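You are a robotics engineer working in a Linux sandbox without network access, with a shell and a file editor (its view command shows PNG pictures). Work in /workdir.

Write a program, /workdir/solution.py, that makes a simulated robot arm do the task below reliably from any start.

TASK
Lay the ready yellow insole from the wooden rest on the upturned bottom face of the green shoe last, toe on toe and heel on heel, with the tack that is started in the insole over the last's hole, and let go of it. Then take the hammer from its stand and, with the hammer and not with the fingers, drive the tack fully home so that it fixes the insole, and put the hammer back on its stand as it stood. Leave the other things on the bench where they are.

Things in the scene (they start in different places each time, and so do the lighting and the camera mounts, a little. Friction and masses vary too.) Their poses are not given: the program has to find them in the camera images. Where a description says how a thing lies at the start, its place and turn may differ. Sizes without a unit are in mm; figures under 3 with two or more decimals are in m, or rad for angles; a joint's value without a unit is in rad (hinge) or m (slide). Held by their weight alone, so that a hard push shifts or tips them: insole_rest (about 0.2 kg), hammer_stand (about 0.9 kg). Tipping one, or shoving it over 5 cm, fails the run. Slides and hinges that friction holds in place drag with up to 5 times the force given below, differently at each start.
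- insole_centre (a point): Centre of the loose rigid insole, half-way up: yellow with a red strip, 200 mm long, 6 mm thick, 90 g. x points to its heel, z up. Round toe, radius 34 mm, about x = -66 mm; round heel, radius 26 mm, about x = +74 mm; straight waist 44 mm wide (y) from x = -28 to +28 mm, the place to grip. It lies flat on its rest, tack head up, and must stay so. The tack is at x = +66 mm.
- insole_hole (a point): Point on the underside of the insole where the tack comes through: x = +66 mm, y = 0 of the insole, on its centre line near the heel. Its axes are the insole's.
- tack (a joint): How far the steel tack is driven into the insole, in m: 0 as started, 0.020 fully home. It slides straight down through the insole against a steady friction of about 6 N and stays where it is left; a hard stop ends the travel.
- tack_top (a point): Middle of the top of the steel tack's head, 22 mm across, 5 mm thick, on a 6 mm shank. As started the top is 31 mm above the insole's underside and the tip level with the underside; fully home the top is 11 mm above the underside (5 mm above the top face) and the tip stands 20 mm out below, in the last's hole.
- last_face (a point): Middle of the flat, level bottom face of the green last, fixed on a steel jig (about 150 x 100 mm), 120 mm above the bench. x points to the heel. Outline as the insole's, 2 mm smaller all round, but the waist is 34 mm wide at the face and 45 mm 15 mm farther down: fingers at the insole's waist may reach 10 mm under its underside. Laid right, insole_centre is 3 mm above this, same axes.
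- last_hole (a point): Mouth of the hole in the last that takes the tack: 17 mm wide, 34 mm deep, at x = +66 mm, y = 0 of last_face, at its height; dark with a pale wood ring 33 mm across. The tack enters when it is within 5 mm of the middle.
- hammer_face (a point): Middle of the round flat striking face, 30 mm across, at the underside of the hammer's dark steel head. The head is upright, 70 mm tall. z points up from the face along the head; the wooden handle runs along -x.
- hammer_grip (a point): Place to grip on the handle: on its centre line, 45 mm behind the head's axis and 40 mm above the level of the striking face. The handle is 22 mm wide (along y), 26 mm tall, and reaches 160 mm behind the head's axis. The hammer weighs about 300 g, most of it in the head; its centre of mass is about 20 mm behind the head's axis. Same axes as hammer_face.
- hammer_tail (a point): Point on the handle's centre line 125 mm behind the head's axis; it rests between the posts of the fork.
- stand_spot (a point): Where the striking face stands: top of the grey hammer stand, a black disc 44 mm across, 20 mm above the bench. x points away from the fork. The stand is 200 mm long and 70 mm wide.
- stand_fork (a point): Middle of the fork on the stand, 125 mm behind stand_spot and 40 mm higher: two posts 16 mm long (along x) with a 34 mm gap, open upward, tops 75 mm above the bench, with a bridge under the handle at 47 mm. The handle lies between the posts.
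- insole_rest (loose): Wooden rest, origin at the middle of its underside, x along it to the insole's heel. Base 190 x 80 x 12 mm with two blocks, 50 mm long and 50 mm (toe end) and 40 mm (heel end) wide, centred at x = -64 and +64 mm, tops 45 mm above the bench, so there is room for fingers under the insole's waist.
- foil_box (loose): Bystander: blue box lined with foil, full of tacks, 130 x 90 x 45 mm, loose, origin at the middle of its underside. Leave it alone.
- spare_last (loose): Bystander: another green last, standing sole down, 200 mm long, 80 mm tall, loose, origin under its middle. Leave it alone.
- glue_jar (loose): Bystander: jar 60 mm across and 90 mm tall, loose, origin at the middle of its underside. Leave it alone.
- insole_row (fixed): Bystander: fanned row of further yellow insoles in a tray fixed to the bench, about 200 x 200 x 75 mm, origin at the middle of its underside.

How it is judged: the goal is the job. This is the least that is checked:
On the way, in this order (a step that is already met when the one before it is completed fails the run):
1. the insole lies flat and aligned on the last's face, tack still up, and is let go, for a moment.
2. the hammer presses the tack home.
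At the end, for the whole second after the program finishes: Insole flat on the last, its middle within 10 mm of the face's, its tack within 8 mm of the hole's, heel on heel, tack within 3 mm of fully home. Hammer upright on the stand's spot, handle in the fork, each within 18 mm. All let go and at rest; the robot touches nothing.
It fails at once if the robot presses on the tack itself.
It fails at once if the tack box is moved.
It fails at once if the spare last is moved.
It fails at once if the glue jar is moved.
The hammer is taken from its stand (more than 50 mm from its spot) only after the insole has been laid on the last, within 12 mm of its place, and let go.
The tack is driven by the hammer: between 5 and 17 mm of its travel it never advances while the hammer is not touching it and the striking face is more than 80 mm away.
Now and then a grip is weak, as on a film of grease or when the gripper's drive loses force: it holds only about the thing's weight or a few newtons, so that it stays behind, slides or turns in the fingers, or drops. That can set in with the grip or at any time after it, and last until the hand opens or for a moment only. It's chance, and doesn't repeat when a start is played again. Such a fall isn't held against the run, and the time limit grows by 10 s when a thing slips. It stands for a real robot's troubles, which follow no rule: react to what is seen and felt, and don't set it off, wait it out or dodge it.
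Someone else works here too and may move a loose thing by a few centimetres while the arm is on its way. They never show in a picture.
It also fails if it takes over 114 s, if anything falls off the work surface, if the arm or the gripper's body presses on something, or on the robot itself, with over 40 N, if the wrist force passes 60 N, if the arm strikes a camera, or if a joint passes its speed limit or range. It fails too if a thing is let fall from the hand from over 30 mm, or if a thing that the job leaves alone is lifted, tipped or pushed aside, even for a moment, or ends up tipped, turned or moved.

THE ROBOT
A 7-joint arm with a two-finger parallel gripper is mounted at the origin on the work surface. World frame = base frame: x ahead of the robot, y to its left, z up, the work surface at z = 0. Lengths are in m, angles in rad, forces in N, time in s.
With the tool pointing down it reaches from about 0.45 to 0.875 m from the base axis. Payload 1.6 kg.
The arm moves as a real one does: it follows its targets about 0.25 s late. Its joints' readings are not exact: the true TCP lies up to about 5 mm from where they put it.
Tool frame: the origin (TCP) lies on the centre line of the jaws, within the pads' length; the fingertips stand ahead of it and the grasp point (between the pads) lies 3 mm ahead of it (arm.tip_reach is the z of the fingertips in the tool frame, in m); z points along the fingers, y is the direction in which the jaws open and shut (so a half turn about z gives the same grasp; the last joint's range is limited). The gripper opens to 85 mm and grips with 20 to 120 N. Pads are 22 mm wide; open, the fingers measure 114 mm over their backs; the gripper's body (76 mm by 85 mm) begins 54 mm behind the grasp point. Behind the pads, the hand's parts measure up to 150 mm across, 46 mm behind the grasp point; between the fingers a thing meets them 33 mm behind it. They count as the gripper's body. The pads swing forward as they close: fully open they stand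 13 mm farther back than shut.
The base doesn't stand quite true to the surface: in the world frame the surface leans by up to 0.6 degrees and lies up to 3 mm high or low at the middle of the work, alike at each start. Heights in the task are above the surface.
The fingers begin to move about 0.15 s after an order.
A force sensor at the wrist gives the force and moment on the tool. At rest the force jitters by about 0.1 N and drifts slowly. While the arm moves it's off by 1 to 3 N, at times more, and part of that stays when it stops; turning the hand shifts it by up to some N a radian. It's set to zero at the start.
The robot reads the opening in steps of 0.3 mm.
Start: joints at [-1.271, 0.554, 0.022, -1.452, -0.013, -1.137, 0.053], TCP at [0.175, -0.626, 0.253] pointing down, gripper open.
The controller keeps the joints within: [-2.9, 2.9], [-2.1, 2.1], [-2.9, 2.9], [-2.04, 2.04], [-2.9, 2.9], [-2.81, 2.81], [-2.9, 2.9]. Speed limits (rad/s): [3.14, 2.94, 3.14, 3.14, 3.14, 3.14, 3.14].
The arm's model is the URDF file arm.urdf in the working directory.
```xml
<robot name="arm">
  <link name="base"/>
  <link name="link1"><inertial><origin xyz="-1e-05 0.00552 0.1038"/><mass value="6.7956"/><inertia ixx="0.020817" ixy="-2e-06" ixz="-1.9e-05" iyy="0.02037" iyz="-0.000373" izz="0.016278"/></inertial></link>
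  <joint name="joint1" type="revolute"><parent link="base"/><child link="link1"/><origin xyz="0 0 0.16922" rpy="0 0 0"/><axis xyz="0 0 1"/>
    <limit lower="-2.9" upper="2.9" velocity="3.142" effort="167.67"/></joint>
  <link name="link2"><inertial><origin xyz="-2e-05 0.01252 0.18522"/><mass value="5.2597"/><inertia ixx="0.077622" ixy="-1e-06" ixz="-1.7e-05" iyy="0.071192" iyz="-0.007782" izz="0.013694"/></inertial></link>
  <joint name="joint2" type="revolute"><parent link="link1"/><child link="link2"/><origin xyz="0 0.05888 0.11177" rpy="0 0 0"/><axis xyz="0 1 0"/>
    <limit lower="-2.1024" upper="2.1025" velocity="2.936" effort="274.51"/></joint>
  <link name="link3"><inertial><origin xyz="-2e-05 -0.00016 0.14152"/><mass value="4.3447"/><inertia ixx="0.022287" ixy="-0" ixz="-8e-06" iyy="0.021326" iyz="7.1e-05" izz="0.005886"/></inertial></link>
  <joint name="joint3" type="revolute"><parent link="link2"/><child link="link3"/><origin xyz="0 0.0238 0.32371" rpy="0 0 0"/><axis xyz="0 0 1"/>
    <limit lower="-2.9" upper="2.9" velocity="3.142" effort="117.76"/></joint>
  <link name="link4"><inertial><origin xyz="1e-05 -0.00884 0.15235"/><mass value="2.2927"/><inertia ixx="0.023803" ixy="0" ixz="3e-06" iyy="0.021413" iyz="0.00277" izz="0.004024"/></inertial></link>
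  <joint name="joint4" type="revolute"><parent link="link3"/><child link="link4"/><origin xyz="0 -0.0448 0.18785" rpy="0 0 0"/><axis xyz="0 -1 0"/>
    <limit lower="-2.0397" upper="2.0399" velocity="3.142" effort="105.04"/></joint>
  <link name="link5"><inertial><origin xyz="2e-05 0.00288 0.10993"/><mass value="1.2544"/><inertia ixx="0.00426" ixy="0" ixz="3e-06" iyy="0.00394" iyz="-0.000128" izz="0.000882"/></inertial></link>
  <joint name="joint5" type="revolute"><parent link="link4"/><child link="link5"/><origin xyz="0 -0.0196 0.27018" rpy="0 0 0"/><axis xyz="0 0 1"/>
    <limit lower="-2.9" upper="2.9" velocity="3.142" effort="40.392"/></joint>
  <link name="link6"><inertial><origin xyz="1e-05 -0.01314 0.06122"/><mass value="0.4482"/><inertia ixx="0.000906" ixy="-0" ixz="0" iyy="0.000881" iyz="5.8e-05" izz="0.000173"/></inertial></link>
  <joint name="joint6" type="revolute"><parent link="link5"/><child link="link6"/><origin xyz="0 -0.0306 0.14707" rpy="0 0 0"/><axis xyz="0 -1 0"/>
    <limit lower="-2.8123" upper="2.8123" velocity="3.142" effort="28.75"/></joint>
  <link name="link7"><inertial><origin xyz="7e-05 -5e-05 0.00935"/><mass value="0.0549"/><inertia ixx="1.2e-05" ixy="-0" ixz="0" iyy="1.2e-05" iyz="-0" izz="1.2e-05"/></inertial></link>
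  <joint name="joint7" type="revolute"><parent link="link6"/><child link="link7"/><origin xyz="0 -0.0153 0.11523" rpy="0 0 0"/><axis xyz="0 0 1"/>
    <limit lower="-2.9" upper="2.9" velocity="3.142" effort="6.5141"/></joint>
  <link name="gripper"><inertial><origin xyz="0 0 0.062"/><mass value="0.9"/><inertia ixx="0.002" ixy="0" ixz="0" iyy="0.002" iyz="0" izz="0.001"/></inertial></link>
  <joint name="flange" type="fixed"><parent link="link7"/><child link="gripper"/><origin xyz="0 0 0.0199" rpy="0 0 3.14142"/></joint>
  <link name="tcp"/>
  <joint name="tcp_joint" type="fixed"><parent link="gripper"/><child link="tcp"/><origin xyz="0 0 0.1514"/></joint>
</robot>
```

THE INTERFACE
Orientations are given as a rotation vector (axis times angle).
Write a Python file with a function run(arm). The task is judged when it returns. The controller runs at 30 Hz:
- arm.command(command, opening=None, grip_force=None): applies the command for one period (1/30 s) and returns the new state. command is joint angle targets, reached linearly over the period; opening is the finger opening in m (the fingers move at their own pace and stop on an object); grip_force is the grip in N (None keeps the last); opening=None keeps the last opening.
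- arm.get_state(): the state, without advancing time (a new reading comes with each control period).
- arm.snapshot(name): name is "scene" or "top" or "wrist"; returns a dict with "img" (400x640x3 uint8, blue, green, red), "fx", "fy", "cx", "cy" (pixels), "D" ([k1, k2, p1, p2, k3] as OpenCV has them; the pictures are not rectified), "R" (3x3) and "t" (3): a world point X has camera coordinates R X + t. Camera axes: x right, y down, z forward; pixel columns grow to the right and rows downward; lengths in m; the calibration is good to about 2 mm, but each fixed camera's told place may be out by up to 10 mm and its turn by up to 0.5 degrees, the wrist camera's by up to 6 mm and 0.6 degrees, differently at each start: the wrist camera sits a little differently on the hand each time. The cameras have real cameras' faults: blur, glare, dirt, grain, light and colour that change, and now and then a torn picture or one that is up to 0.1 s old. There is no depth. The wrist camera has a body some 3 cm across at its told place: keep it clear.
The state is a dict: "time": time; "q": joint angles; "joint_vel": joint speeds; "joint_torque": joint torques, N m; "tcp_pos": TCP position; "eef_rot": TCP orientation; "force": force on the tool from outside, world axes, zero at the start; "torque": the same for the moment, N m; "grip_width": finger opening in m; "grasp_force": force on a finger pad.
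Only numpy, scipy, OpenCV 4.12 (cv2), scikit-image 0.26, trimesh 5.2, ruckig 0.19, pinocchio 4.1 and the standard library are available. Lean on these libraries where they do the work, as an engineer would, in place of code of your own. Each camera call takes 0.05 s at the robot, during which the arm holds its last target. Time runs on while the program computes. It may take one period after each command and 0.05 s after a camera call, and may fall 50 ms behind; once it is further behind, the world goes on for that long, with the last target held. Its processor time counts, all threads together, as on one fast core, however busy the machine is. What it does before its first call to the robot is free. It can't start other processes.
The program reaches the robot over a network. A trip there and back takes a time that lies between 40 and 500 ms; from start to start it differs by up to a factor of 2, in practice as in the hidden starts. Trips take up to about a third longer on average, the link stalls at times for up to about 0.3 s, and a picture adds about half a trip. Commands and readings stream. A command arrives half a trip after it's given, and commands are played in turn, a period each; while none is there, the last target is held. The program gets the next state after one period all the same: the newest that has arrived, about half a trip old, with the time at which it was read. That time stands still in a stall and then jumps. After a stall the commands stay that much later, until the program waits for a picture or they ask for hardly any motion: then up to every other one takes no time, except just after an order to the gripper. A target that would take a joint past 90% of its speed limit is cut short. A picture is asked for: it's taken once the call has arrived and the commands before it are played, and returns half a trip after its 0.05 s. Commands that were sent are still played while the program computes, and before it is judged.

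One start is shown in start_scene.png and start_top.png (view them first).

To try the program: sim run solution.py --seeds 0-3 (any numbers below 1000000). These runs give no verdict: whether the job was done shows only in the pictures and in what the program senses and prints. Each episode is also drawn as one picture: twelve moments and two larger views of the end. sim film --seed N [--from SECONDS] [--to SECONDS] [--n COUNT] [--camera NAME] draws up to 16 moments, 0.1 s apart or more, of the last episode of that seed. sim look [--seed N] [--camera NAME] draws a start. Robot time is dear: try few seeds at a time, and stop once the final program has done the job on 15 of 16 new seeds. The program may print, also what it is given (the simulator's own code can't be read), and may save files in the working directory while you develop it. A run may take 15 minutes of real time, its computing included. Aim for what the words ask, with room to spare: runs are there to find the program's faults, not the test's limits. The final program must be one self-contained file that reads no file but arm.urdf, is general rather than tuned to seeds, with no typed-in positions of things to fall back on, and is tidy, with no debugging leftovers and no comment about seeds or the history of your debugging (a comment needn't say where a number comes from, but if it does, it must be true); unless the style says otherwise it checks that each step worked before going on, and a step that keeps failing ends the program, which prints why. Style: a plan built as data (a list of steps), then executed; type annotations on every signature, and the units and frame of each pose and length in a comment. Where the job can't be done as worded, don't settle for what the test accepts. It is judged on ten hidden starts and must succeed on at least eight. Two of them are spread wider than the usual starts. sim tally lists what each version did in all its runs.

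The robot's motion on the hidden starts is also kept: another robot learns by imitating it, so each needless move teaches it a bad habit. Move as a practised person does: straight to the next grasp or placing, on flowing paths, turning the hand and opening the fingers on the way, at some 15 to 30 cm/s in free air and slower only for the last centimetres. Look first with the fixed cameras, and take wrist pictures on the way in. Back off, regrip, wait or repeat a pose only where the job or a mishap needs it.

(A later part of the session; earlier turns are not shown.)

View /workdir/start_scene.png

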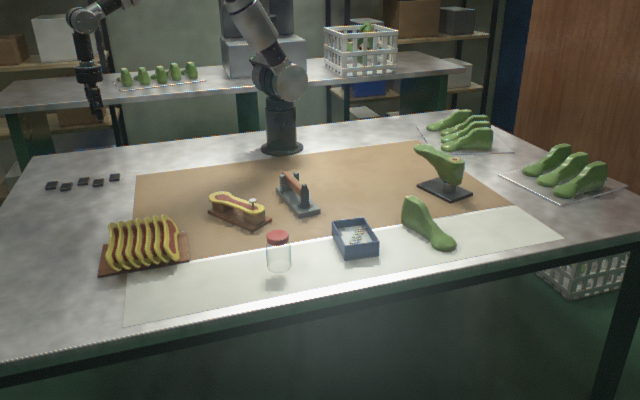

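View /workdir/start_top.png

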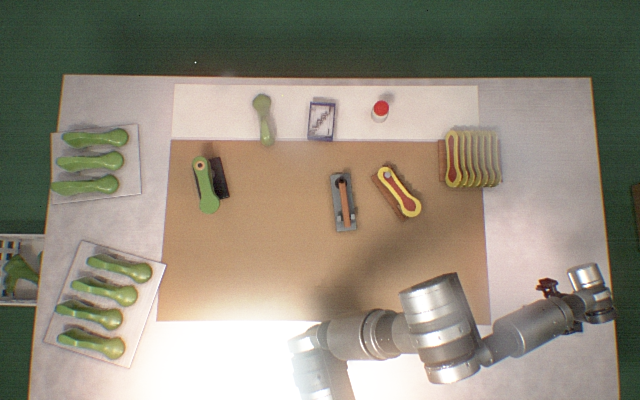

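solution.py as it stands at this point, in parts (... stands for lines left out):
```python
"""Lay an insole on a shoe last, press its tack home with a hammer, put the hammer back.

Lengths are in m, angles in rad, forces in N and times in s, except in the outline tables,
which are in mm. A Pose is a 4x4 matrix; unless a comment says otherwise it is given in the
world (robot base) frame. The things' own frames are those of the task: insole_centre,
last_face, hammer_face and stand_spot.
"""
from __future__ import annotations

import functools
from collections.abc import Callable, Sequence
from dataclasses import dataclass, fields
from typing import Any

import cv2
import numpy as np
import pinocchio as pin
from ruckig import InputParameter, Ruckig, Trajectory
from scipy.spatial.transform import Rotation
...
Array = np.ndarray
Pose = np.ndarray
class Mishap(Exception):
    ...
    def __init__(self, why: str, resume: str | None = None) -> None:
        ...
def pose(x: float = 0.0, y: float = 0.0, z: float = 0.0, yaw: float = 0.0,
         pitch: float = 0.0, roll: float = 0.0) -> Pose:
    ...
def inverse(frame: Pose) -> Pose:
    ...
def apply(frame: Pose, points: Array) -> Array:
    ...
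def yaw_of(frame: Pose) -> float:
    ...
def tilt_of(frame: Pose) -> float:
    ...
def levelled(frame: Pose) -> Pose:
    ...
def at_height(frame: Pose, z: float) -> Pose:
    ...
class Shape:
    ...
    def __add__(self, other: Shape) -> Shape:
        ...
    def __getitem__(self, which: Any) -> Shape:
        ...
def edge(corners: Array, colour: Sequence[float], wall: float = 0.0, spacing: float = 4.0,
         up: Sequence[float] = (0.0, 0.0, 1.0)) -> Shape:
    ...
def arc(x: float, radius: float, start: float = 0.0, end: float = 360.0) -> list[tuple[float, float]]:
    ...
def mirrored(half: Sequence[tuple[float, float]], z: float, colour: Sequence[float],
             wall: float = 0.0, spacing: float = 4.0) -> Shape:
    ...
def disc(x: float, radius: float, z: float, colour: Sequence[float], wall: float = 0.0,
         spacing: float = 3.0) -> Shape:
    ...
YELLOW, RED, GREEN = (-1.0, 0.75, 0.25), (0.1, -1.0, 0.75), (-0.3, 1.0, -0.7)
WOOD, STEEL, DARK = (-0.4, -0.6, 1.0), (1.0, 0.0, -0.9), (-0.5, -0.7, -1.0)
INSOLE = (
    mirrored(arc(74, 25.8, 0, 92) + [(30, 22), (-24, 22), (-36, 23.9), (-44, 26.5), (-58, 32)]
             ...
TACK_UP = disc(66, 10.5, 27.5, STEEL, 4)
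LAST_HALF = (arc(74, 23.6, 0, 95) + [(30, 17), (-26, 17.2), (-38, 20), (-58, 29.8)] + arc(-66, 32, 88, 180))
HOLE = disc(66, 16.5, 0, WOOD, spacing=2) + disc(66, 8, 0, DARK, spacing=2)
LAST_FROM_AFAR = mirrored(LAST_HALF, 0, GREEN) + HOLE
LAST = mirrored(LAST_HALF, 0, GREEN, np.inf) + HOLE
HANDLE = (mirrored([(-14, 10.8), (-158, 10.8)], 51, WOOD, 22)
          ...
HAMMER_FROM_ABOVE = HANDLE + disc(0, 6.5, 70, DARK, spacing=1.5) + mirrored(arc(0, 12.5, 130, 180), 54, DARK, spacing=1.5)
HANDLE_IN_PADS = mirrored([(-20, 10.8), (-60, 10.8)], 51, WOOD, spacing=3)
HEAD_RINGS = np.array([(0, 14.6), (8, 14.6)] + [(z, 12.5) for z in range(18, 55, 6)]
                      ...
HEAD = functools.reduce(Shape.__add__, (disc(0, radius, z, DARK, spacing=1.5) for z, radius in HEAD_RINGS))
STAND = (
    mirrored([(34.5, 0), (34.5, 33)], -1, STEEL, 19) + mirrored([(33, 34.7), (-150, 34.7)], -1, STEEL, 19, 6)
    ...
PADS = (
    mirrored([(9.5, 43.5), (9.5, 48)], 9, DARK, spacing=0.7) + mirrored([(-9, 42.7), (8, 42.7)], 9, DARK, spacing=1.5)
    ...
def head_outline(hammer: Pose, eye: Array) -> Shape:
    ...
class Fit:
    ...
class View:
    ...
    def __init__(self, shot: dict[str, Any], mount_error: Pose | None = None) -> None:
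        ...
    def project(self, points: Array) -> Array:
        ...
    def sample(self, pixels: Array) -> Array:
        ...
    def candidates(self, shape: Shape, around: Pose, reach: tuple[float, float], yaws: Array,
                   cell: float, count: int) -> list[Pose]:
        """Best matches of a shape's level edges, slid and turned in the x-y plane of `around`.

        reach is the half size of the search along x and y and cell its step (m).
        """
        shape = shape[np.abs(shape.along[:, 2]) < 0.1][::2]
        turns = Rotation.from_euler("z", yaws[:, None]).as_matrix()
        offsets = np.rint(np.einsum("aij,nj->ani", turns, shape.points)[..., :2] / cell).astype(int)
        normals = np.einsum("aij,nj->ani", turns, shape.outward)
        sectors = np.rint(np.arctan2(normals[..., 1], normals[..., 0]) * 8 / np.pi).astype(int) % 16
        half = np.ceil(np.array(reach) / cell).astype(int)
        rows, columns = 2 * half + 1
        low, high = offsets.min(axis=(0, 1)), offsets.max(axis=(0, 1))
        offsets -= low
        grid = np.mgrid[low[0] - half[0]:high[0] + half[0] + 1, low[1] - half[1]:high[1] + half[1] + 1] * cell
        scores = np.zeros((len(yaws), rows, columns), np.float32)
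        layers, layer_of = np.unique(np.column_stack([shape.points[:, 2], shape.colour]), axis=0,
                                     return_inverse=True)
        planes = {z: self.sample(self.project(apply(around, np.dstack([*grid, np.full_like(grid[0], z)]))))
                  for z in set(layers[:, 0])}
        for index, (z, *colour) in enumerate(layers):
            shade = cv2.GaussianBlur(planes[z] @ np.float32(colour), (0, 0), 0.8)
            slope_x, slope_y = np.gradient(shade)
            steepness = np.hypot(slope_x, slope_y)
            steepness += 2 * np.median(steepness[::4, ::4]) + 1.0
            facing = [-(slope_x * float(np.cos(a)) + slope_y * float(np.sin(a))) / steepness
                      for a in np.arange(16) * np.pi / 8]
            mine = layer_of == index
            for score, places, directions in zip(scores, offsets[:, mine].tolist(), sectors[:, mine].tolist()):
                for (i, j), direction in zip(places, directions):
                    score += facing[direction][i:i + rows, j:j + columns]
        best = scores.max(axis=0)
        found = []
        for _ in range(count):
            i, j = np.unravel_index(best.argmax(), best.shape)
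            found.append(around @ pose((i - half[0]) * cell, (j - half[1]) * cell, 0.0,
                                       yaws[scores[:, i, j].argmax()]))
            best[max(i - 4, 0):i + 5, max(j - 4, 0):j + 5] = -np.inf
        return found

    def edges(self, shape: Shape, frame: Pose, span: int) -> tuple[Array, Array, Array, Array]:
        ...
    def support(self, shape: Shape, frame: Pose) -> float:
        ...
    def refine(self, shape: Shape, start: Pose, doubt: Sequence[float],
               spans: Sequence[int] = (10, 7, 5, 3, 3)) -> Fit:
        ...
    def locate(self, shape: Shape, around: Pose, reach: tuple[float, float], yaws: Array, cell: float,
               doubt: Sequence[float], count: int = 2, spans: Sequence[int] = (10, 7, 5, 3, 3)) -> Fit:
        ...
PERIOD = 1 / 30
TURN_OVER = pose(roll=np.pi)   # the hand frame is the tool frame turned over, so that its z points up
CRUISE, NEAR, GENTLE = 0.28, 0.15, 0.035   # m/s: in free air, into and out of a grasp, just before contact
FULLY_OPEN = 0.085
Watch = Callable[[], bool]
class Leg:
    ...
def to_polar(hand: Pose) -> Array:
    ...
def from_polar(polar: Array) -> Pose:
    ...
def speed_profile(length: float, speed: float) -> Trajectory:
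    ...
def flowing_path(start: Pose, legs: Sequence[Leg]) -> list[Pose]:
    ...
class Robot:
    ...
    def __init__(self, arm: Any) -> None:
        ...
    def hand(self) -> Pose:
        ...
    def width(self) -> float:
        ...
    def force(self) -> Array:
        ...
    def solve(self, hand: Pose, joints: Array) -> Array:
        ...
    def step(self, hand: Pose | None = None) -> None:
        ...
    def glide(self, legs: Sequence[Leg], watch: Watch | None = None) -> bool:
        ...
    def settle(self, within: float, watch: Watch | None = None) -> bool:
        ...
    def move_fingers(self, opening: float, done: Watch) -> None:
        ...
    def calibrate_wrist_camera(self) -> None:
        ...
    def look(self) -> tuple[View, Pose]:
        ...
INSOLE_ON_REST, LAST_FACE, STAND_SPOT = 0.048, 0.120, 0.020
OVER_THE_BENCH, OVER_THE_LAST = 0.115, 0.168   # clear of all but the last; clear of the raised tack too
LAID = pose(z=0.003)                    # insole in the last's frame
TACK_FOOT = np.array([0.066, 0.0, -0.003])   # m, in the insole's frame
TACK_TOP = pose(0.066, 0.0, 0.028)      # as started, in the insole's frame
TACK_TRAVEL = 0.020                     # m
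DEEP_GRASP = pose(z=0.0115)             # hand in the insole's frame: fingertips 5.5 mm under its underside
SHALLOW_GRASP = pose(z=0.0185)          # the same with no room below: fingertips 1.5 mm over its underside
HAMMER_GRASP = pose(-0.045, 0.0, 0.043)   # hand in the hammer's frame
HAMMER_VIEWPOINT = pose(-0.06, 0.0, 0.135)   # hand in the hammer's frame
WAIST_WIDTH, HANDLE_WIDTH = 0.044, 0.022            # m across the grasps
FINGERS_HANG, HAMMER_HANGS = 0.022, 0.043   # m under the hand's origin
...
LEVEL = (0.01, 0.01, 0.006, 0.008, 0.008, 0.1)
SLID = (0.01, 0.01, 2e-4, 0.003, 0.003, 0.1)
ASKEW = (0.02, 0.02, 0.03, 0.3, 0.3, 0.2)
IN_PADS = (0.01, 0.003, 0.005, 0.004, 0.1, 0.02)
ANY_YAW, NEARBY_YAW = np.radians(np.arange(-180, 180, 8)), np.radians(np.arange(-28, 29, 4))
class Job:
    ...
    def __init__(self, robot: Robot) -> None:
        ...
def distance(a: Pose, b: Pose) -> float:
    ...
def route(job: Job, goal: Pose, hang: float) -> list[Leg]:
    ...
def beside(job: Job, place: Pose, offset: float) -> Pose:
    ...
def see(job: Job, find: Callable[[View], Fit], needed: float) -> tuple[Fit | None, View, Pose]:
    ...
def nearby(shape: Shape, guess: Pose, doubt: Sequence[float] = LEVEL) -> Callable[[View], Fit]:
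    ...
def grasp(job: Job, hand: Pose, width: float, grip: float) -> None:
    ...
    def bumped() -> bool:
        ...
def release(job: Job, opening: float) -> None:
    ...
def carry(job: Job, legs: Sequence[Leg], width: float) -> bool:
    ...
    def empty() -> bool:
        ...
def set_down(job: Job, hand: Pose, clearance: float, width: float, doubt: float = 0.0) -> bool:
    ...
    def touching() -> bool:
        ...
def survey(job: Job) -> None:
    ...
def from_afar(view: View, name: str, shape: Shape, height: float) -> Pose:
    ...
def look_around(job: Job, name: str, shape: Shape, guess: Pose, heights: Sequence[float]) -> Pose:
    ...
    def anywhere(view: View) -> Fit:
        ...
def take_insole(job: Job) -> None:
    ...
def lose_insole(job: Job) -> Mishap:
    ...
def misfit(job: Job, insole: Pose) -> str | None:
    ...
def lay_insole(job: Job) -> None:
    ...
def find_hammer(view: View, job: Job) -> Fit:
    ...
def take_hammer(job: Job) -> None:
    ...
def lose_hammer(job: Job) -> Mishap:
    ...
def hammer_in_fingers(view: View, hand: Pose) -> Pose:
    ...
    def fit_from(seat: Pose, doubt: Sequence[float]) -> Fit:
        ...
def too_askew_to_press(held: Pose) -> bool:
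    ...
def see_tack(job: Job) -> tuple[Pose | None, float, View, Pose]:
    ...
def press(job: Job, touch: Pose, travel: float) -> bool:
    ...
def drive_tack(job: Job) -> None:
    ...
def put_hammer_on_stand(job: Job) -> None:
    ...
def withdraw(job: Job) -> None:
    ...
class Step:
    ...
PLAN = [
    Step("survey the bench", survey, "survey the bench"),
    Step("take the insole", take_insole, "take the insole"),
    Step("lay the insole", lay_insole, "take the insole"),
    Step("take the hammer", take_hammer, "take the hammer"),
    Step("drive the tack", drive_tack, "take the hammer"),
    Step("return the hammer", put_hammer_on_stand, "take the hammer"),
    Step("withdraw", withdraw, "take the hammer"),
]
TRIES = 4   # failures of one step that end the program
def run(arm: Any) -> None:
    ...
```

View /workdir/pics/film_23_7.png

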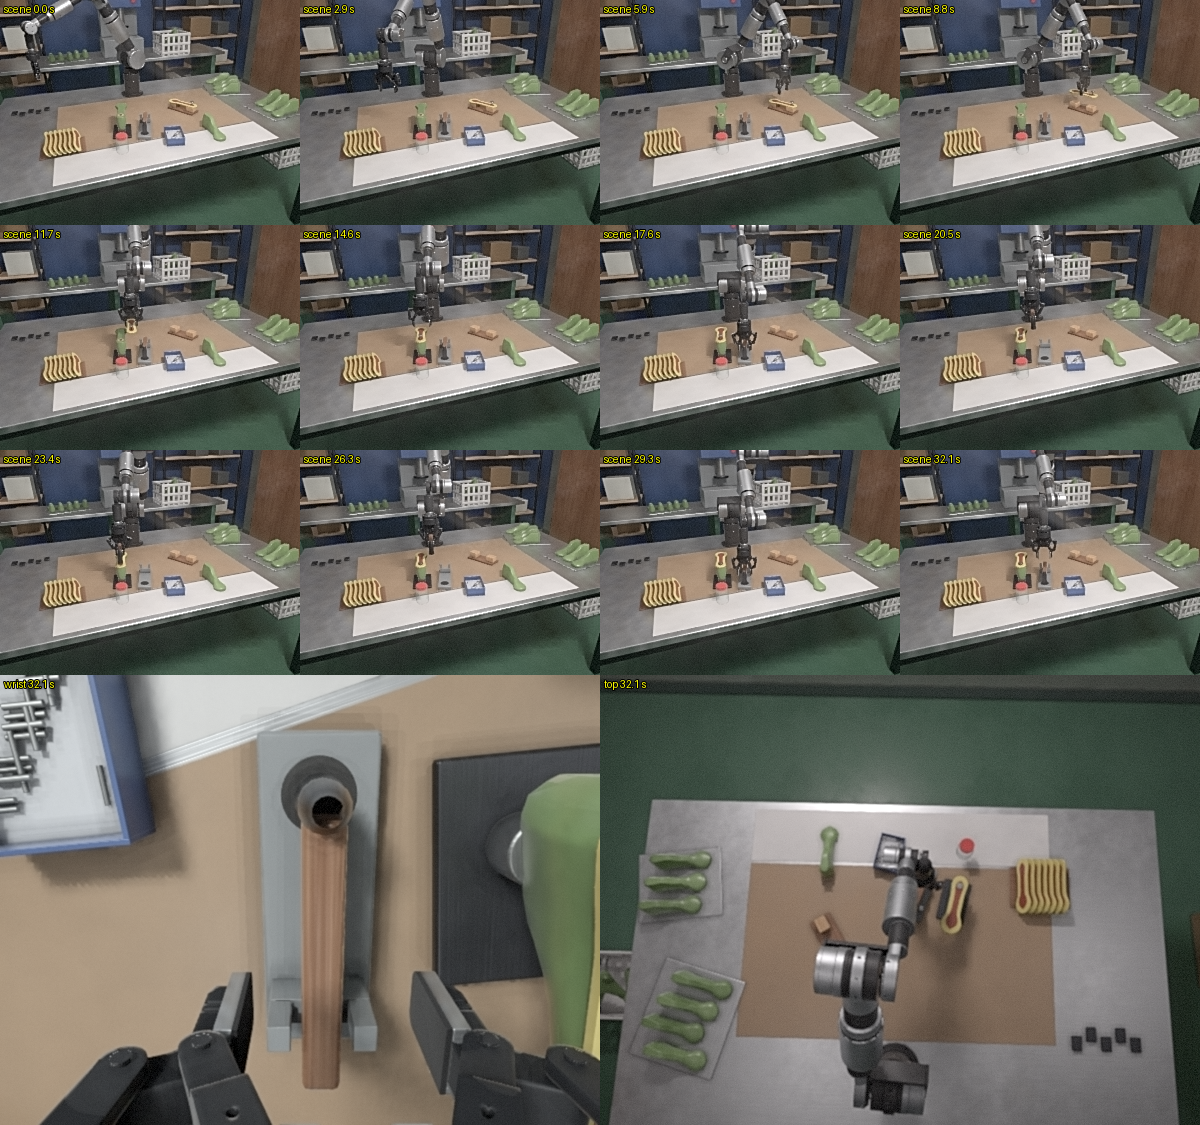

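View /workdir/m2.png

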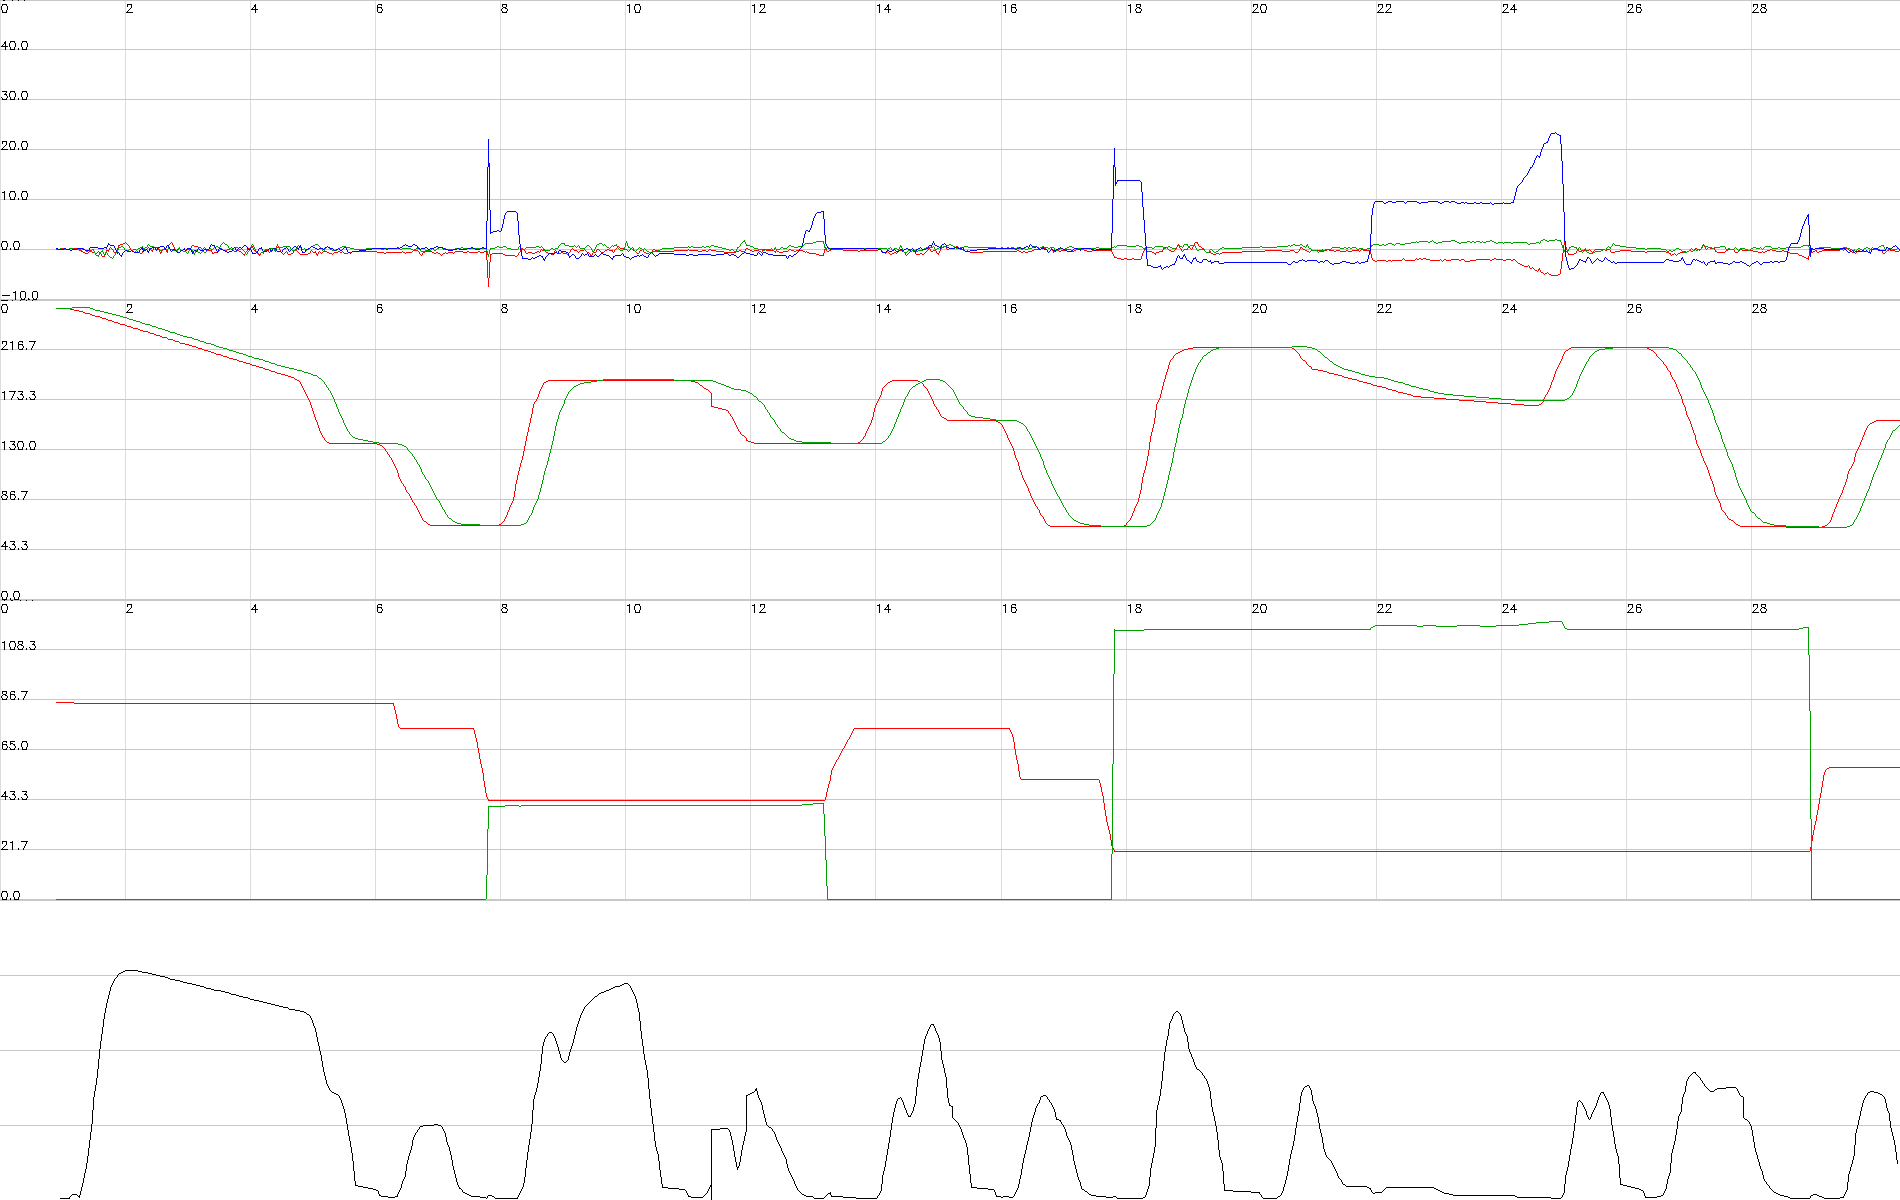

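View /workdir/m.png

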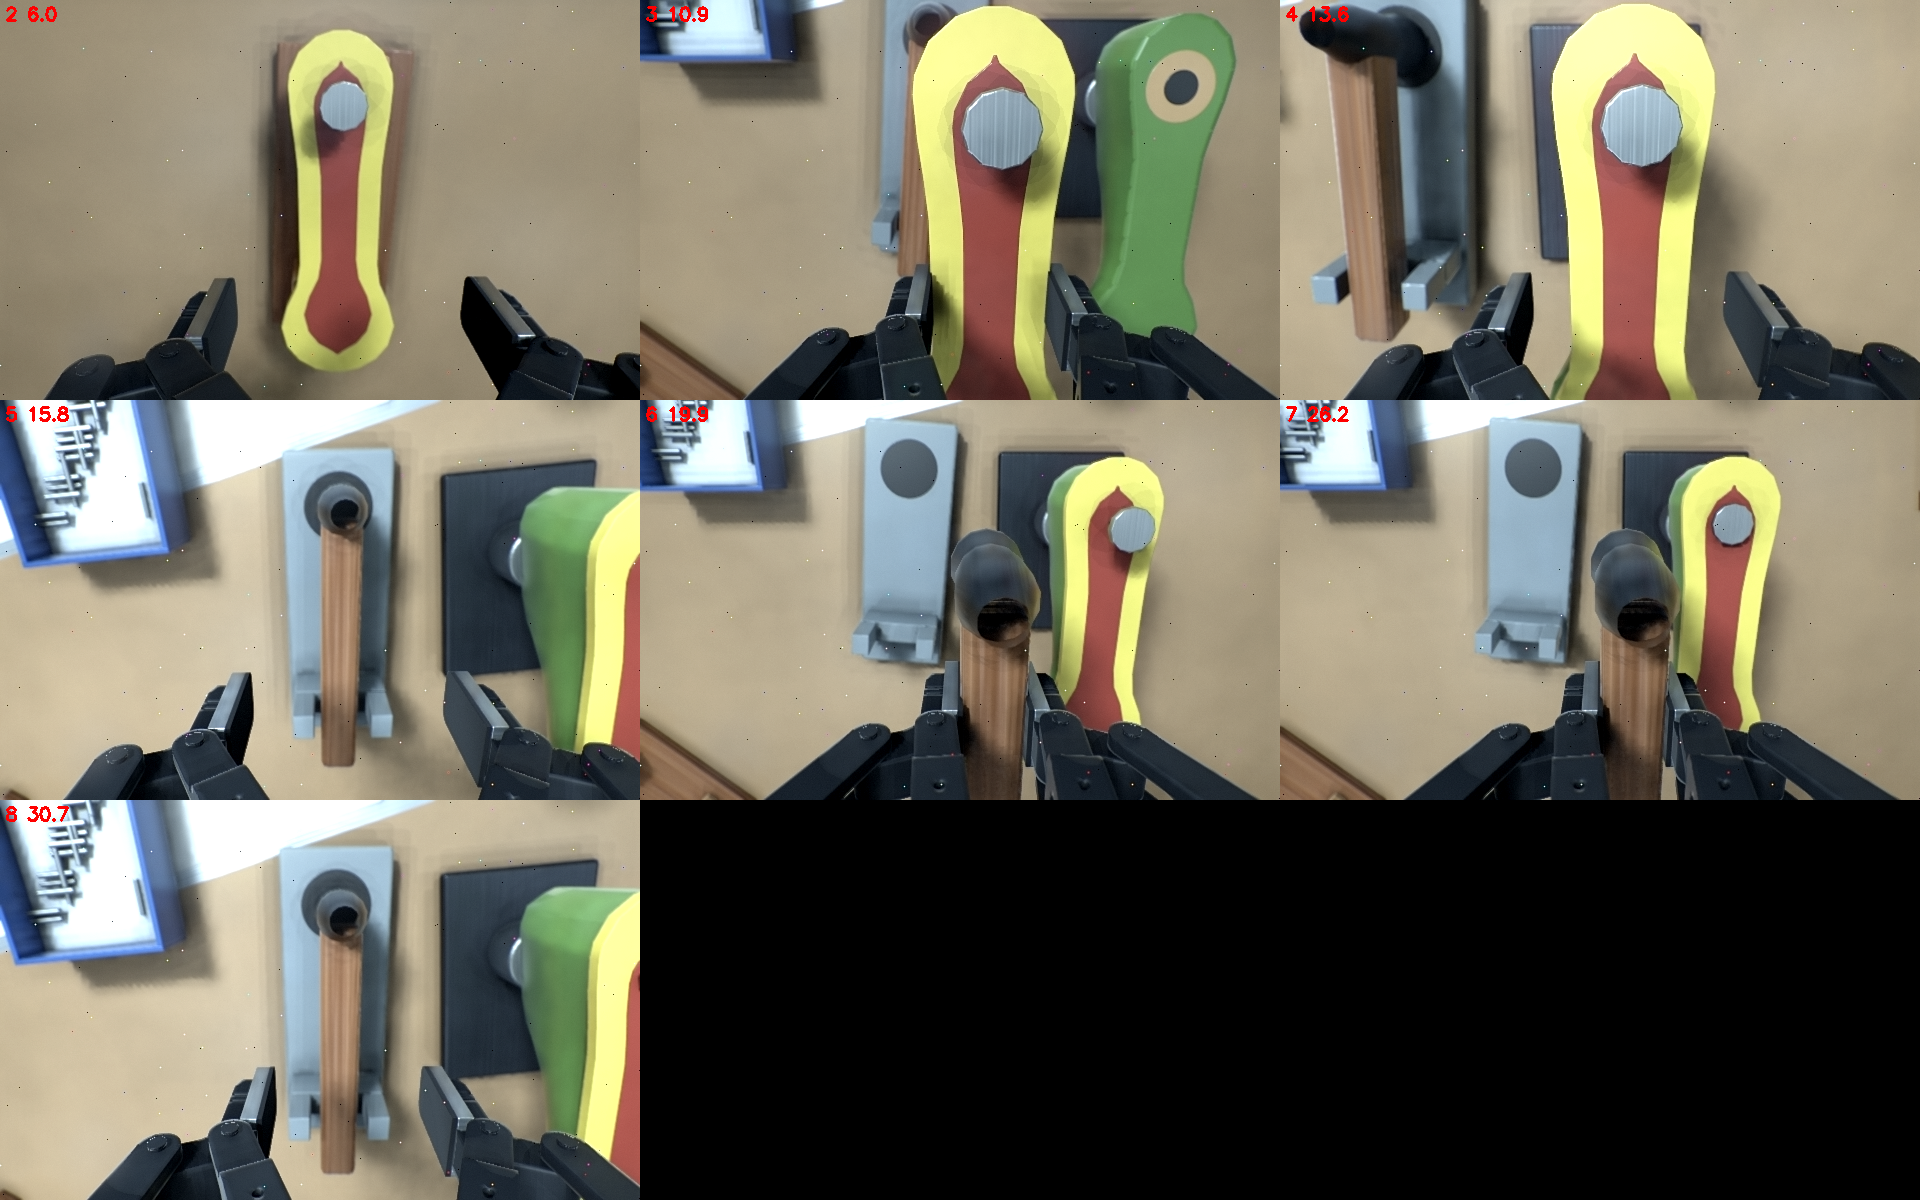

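```bash
cd /workdir; cat > t9.py <<'E'
import solution as S,pickle,glob,numpy as np,cv2,inspect,textwrap
src=textwrap.dedent(inspect.getsource(S.View.candidates)).replace("found.append(around","SC.append(best[i,j]/len(shape.points));found.append(around").replace("i - 4","i - 20").replace("i + 5","i + 20").replace("j - 4","j - 12").replace("j + 5","j + 12")
S.SC=[];exec("from __future__ import annotations\n"+src,S.__dict__);S.View.candidates=S.candidates
rng=np.random.default_rng(0)
for f in sorted(glob.glob('data/p_*')):
    c=pickle.load(open(f,'rb'))['top'];out=[]
    for mode in range(3):
        im=c['img'].astype('f4')
        if mode==1: im=im*1.15+20
        if mode==2: im=cv2.GaussianBlur(im,(0,0),1)*.6+rng.normal(0,5,im.shape)
        v=S.View(dict(c,img=im.clip(0,255).astype('u1')))
        for n,(sh,z) in enumerate(((S.INSOLE+S.TACK_UP,.048),(S.LAST_FROM_AFAR,.12),(S.HAMMER_FROM_ABOVE+S.STAND,.02))):
            S.SC.clear();C=v.candidates(sh,S.pose(.53,0,z),(.35,.68),S.ANY_YAW,.004,2)
            if mode==0: ref=globals().setdefault('R',{});ref[n]=C[0]
            su=v.refine(sh,C[0],(0.01,0.01,0.002,0.005,0.005,0.1),(3,2,2)).support
            out.append(f"{S.SC[0]:.2f}/{S.SC[1]:.2f} s{su:.2f}{'!' if np.abs(C[0]-ref[n]).max()>.3 or S.distance(C[0],ref[n])>.02 else ' '}")
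        out.append('|')
    print(*out)
E
python t9.py
```

```text
0.84/0.57 s0.95  0.82/0.60 s0.95  0.75/0.53 s0.84  | 0.85/0.58 s0.95  0.83/0.60 s0.95  0.75/0.54 s0.82  | 0.64/0.43 s0.91  0.56/0.38 s0.88  0.58/0.38 s0.81  |
0.84/0.57 s0.97  0.78/0.50 s0.96  0.69/0.49 s0.86  | 0.85/0.58 s0.97  0.79/0.51 s0.95  0.70/0.50 s0.87  | 0.62/0.43 s0.93  0.52/0.31 s0.86  0.52/0.35 s0.73  |
0.76/0.51 s0.95  0.70/0.42 s0.93  0.63/0.45 s0.86  | 0.77/0.52 s0.94  0.71/0.43 s0.95  0.64/0.45 s0.85  | 0.60/0.40 s0.89  0.50/0.30 s0.87  0.50/0.34 s0.80  |
0.76/0.56 s0.94  0.74/0.47 s0.90  0.69/0.49 s0.86  | 0.77/0.56 s0.96  0.75/0.47 s0.91  0.70/0.50 s0.84  | 0.49/0.39 s0.91  0.46/0.31 s0.84  0.47/0.30 s0.75  |
0.85/0.58 s0.97  0.77/0.51 s0.83  0.71/0.43 s0.87  | 0.86/0.58 s0.97  0.78/0.53 s0.84  0.73/0.44 s0.86  | 0.64/0.43 s0.94  0.53/0.33 s0.77  0.53/0.31 s0.80  |
0.84/0.56 s0.97  0.79/0.52 s0.96  0.75/0.53 s0.87  | 0.84/0.56 s0.97  0.80/0.56 s0.97  0.76/0.53 s0.87  | 0.65/0.44 s0.92  0.51/0.33 s0.84  0.60/0.40 s0.78  |
0.79/0.48 s0.98  0.68/0.42 s0.94  0.65/0.40 s0.80  | 0.77/0.49 s0.91  0.70/0.43 s0.94  0.66/0.40 s0.78  | 0.65/0.39 s0.91  0.52/0.33 s0.86  0.56/0.31 s0.74  |
0.86/0.57 s0.89  0.83/0.53 s0.93  0.70/0.57 s0.84  | 0.89/0.58 s0.96  0.84/0.59 s0.92  0.71/0.58 s0.83  | 0.66/0.44 s0.92  0.59/0.37 s0.89  0.54/0.41 s0.75  |
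0.80/0.50 s0.95  0.65/0.45 s0.83  0.66/0.44 s0.86  | 0.75/0.51 s0.92  0.67/0.49 s0.84  0.68/0.46 s0.87  | 0.69/0.42 s0.90  0.52/0.33 s0.81  0.57/0.37 s0.81  |
0.75/0.48 s0.95  0.77/0.44 s0.95  0.65/0.43 s0.86  | 0.76/0.49 s0.96  0.78/0.44 s0.93  0.66/0.43 s0.86  | 0.51/0.32 s0.87  0.49/0.29 s0.86  0.45/0.30 s0.71  |
0.83/0.53 s0.95  0.71/0.46 s0.90  0.71/0.49 s0.86  | 0.84/0.53 s0.94  0.72/0.47 s0.90  0.72/0.50 s0.85  | 0.58/0.37 s0.91  0.44/0.30 s0.78  0.50/0.32 s0.75  |
0.57/0.55 s0.67  0.79/0.53 s0.96  0.73/0.42 s0.87  | 0.45/0.44 s0.48! 0.75/0.56 s0.91  0.70/0.47 s0.88  | 0.41/0.38 s0.65! 0.54/0.35 s0.84  0.59/0.32 s0.80  |
```

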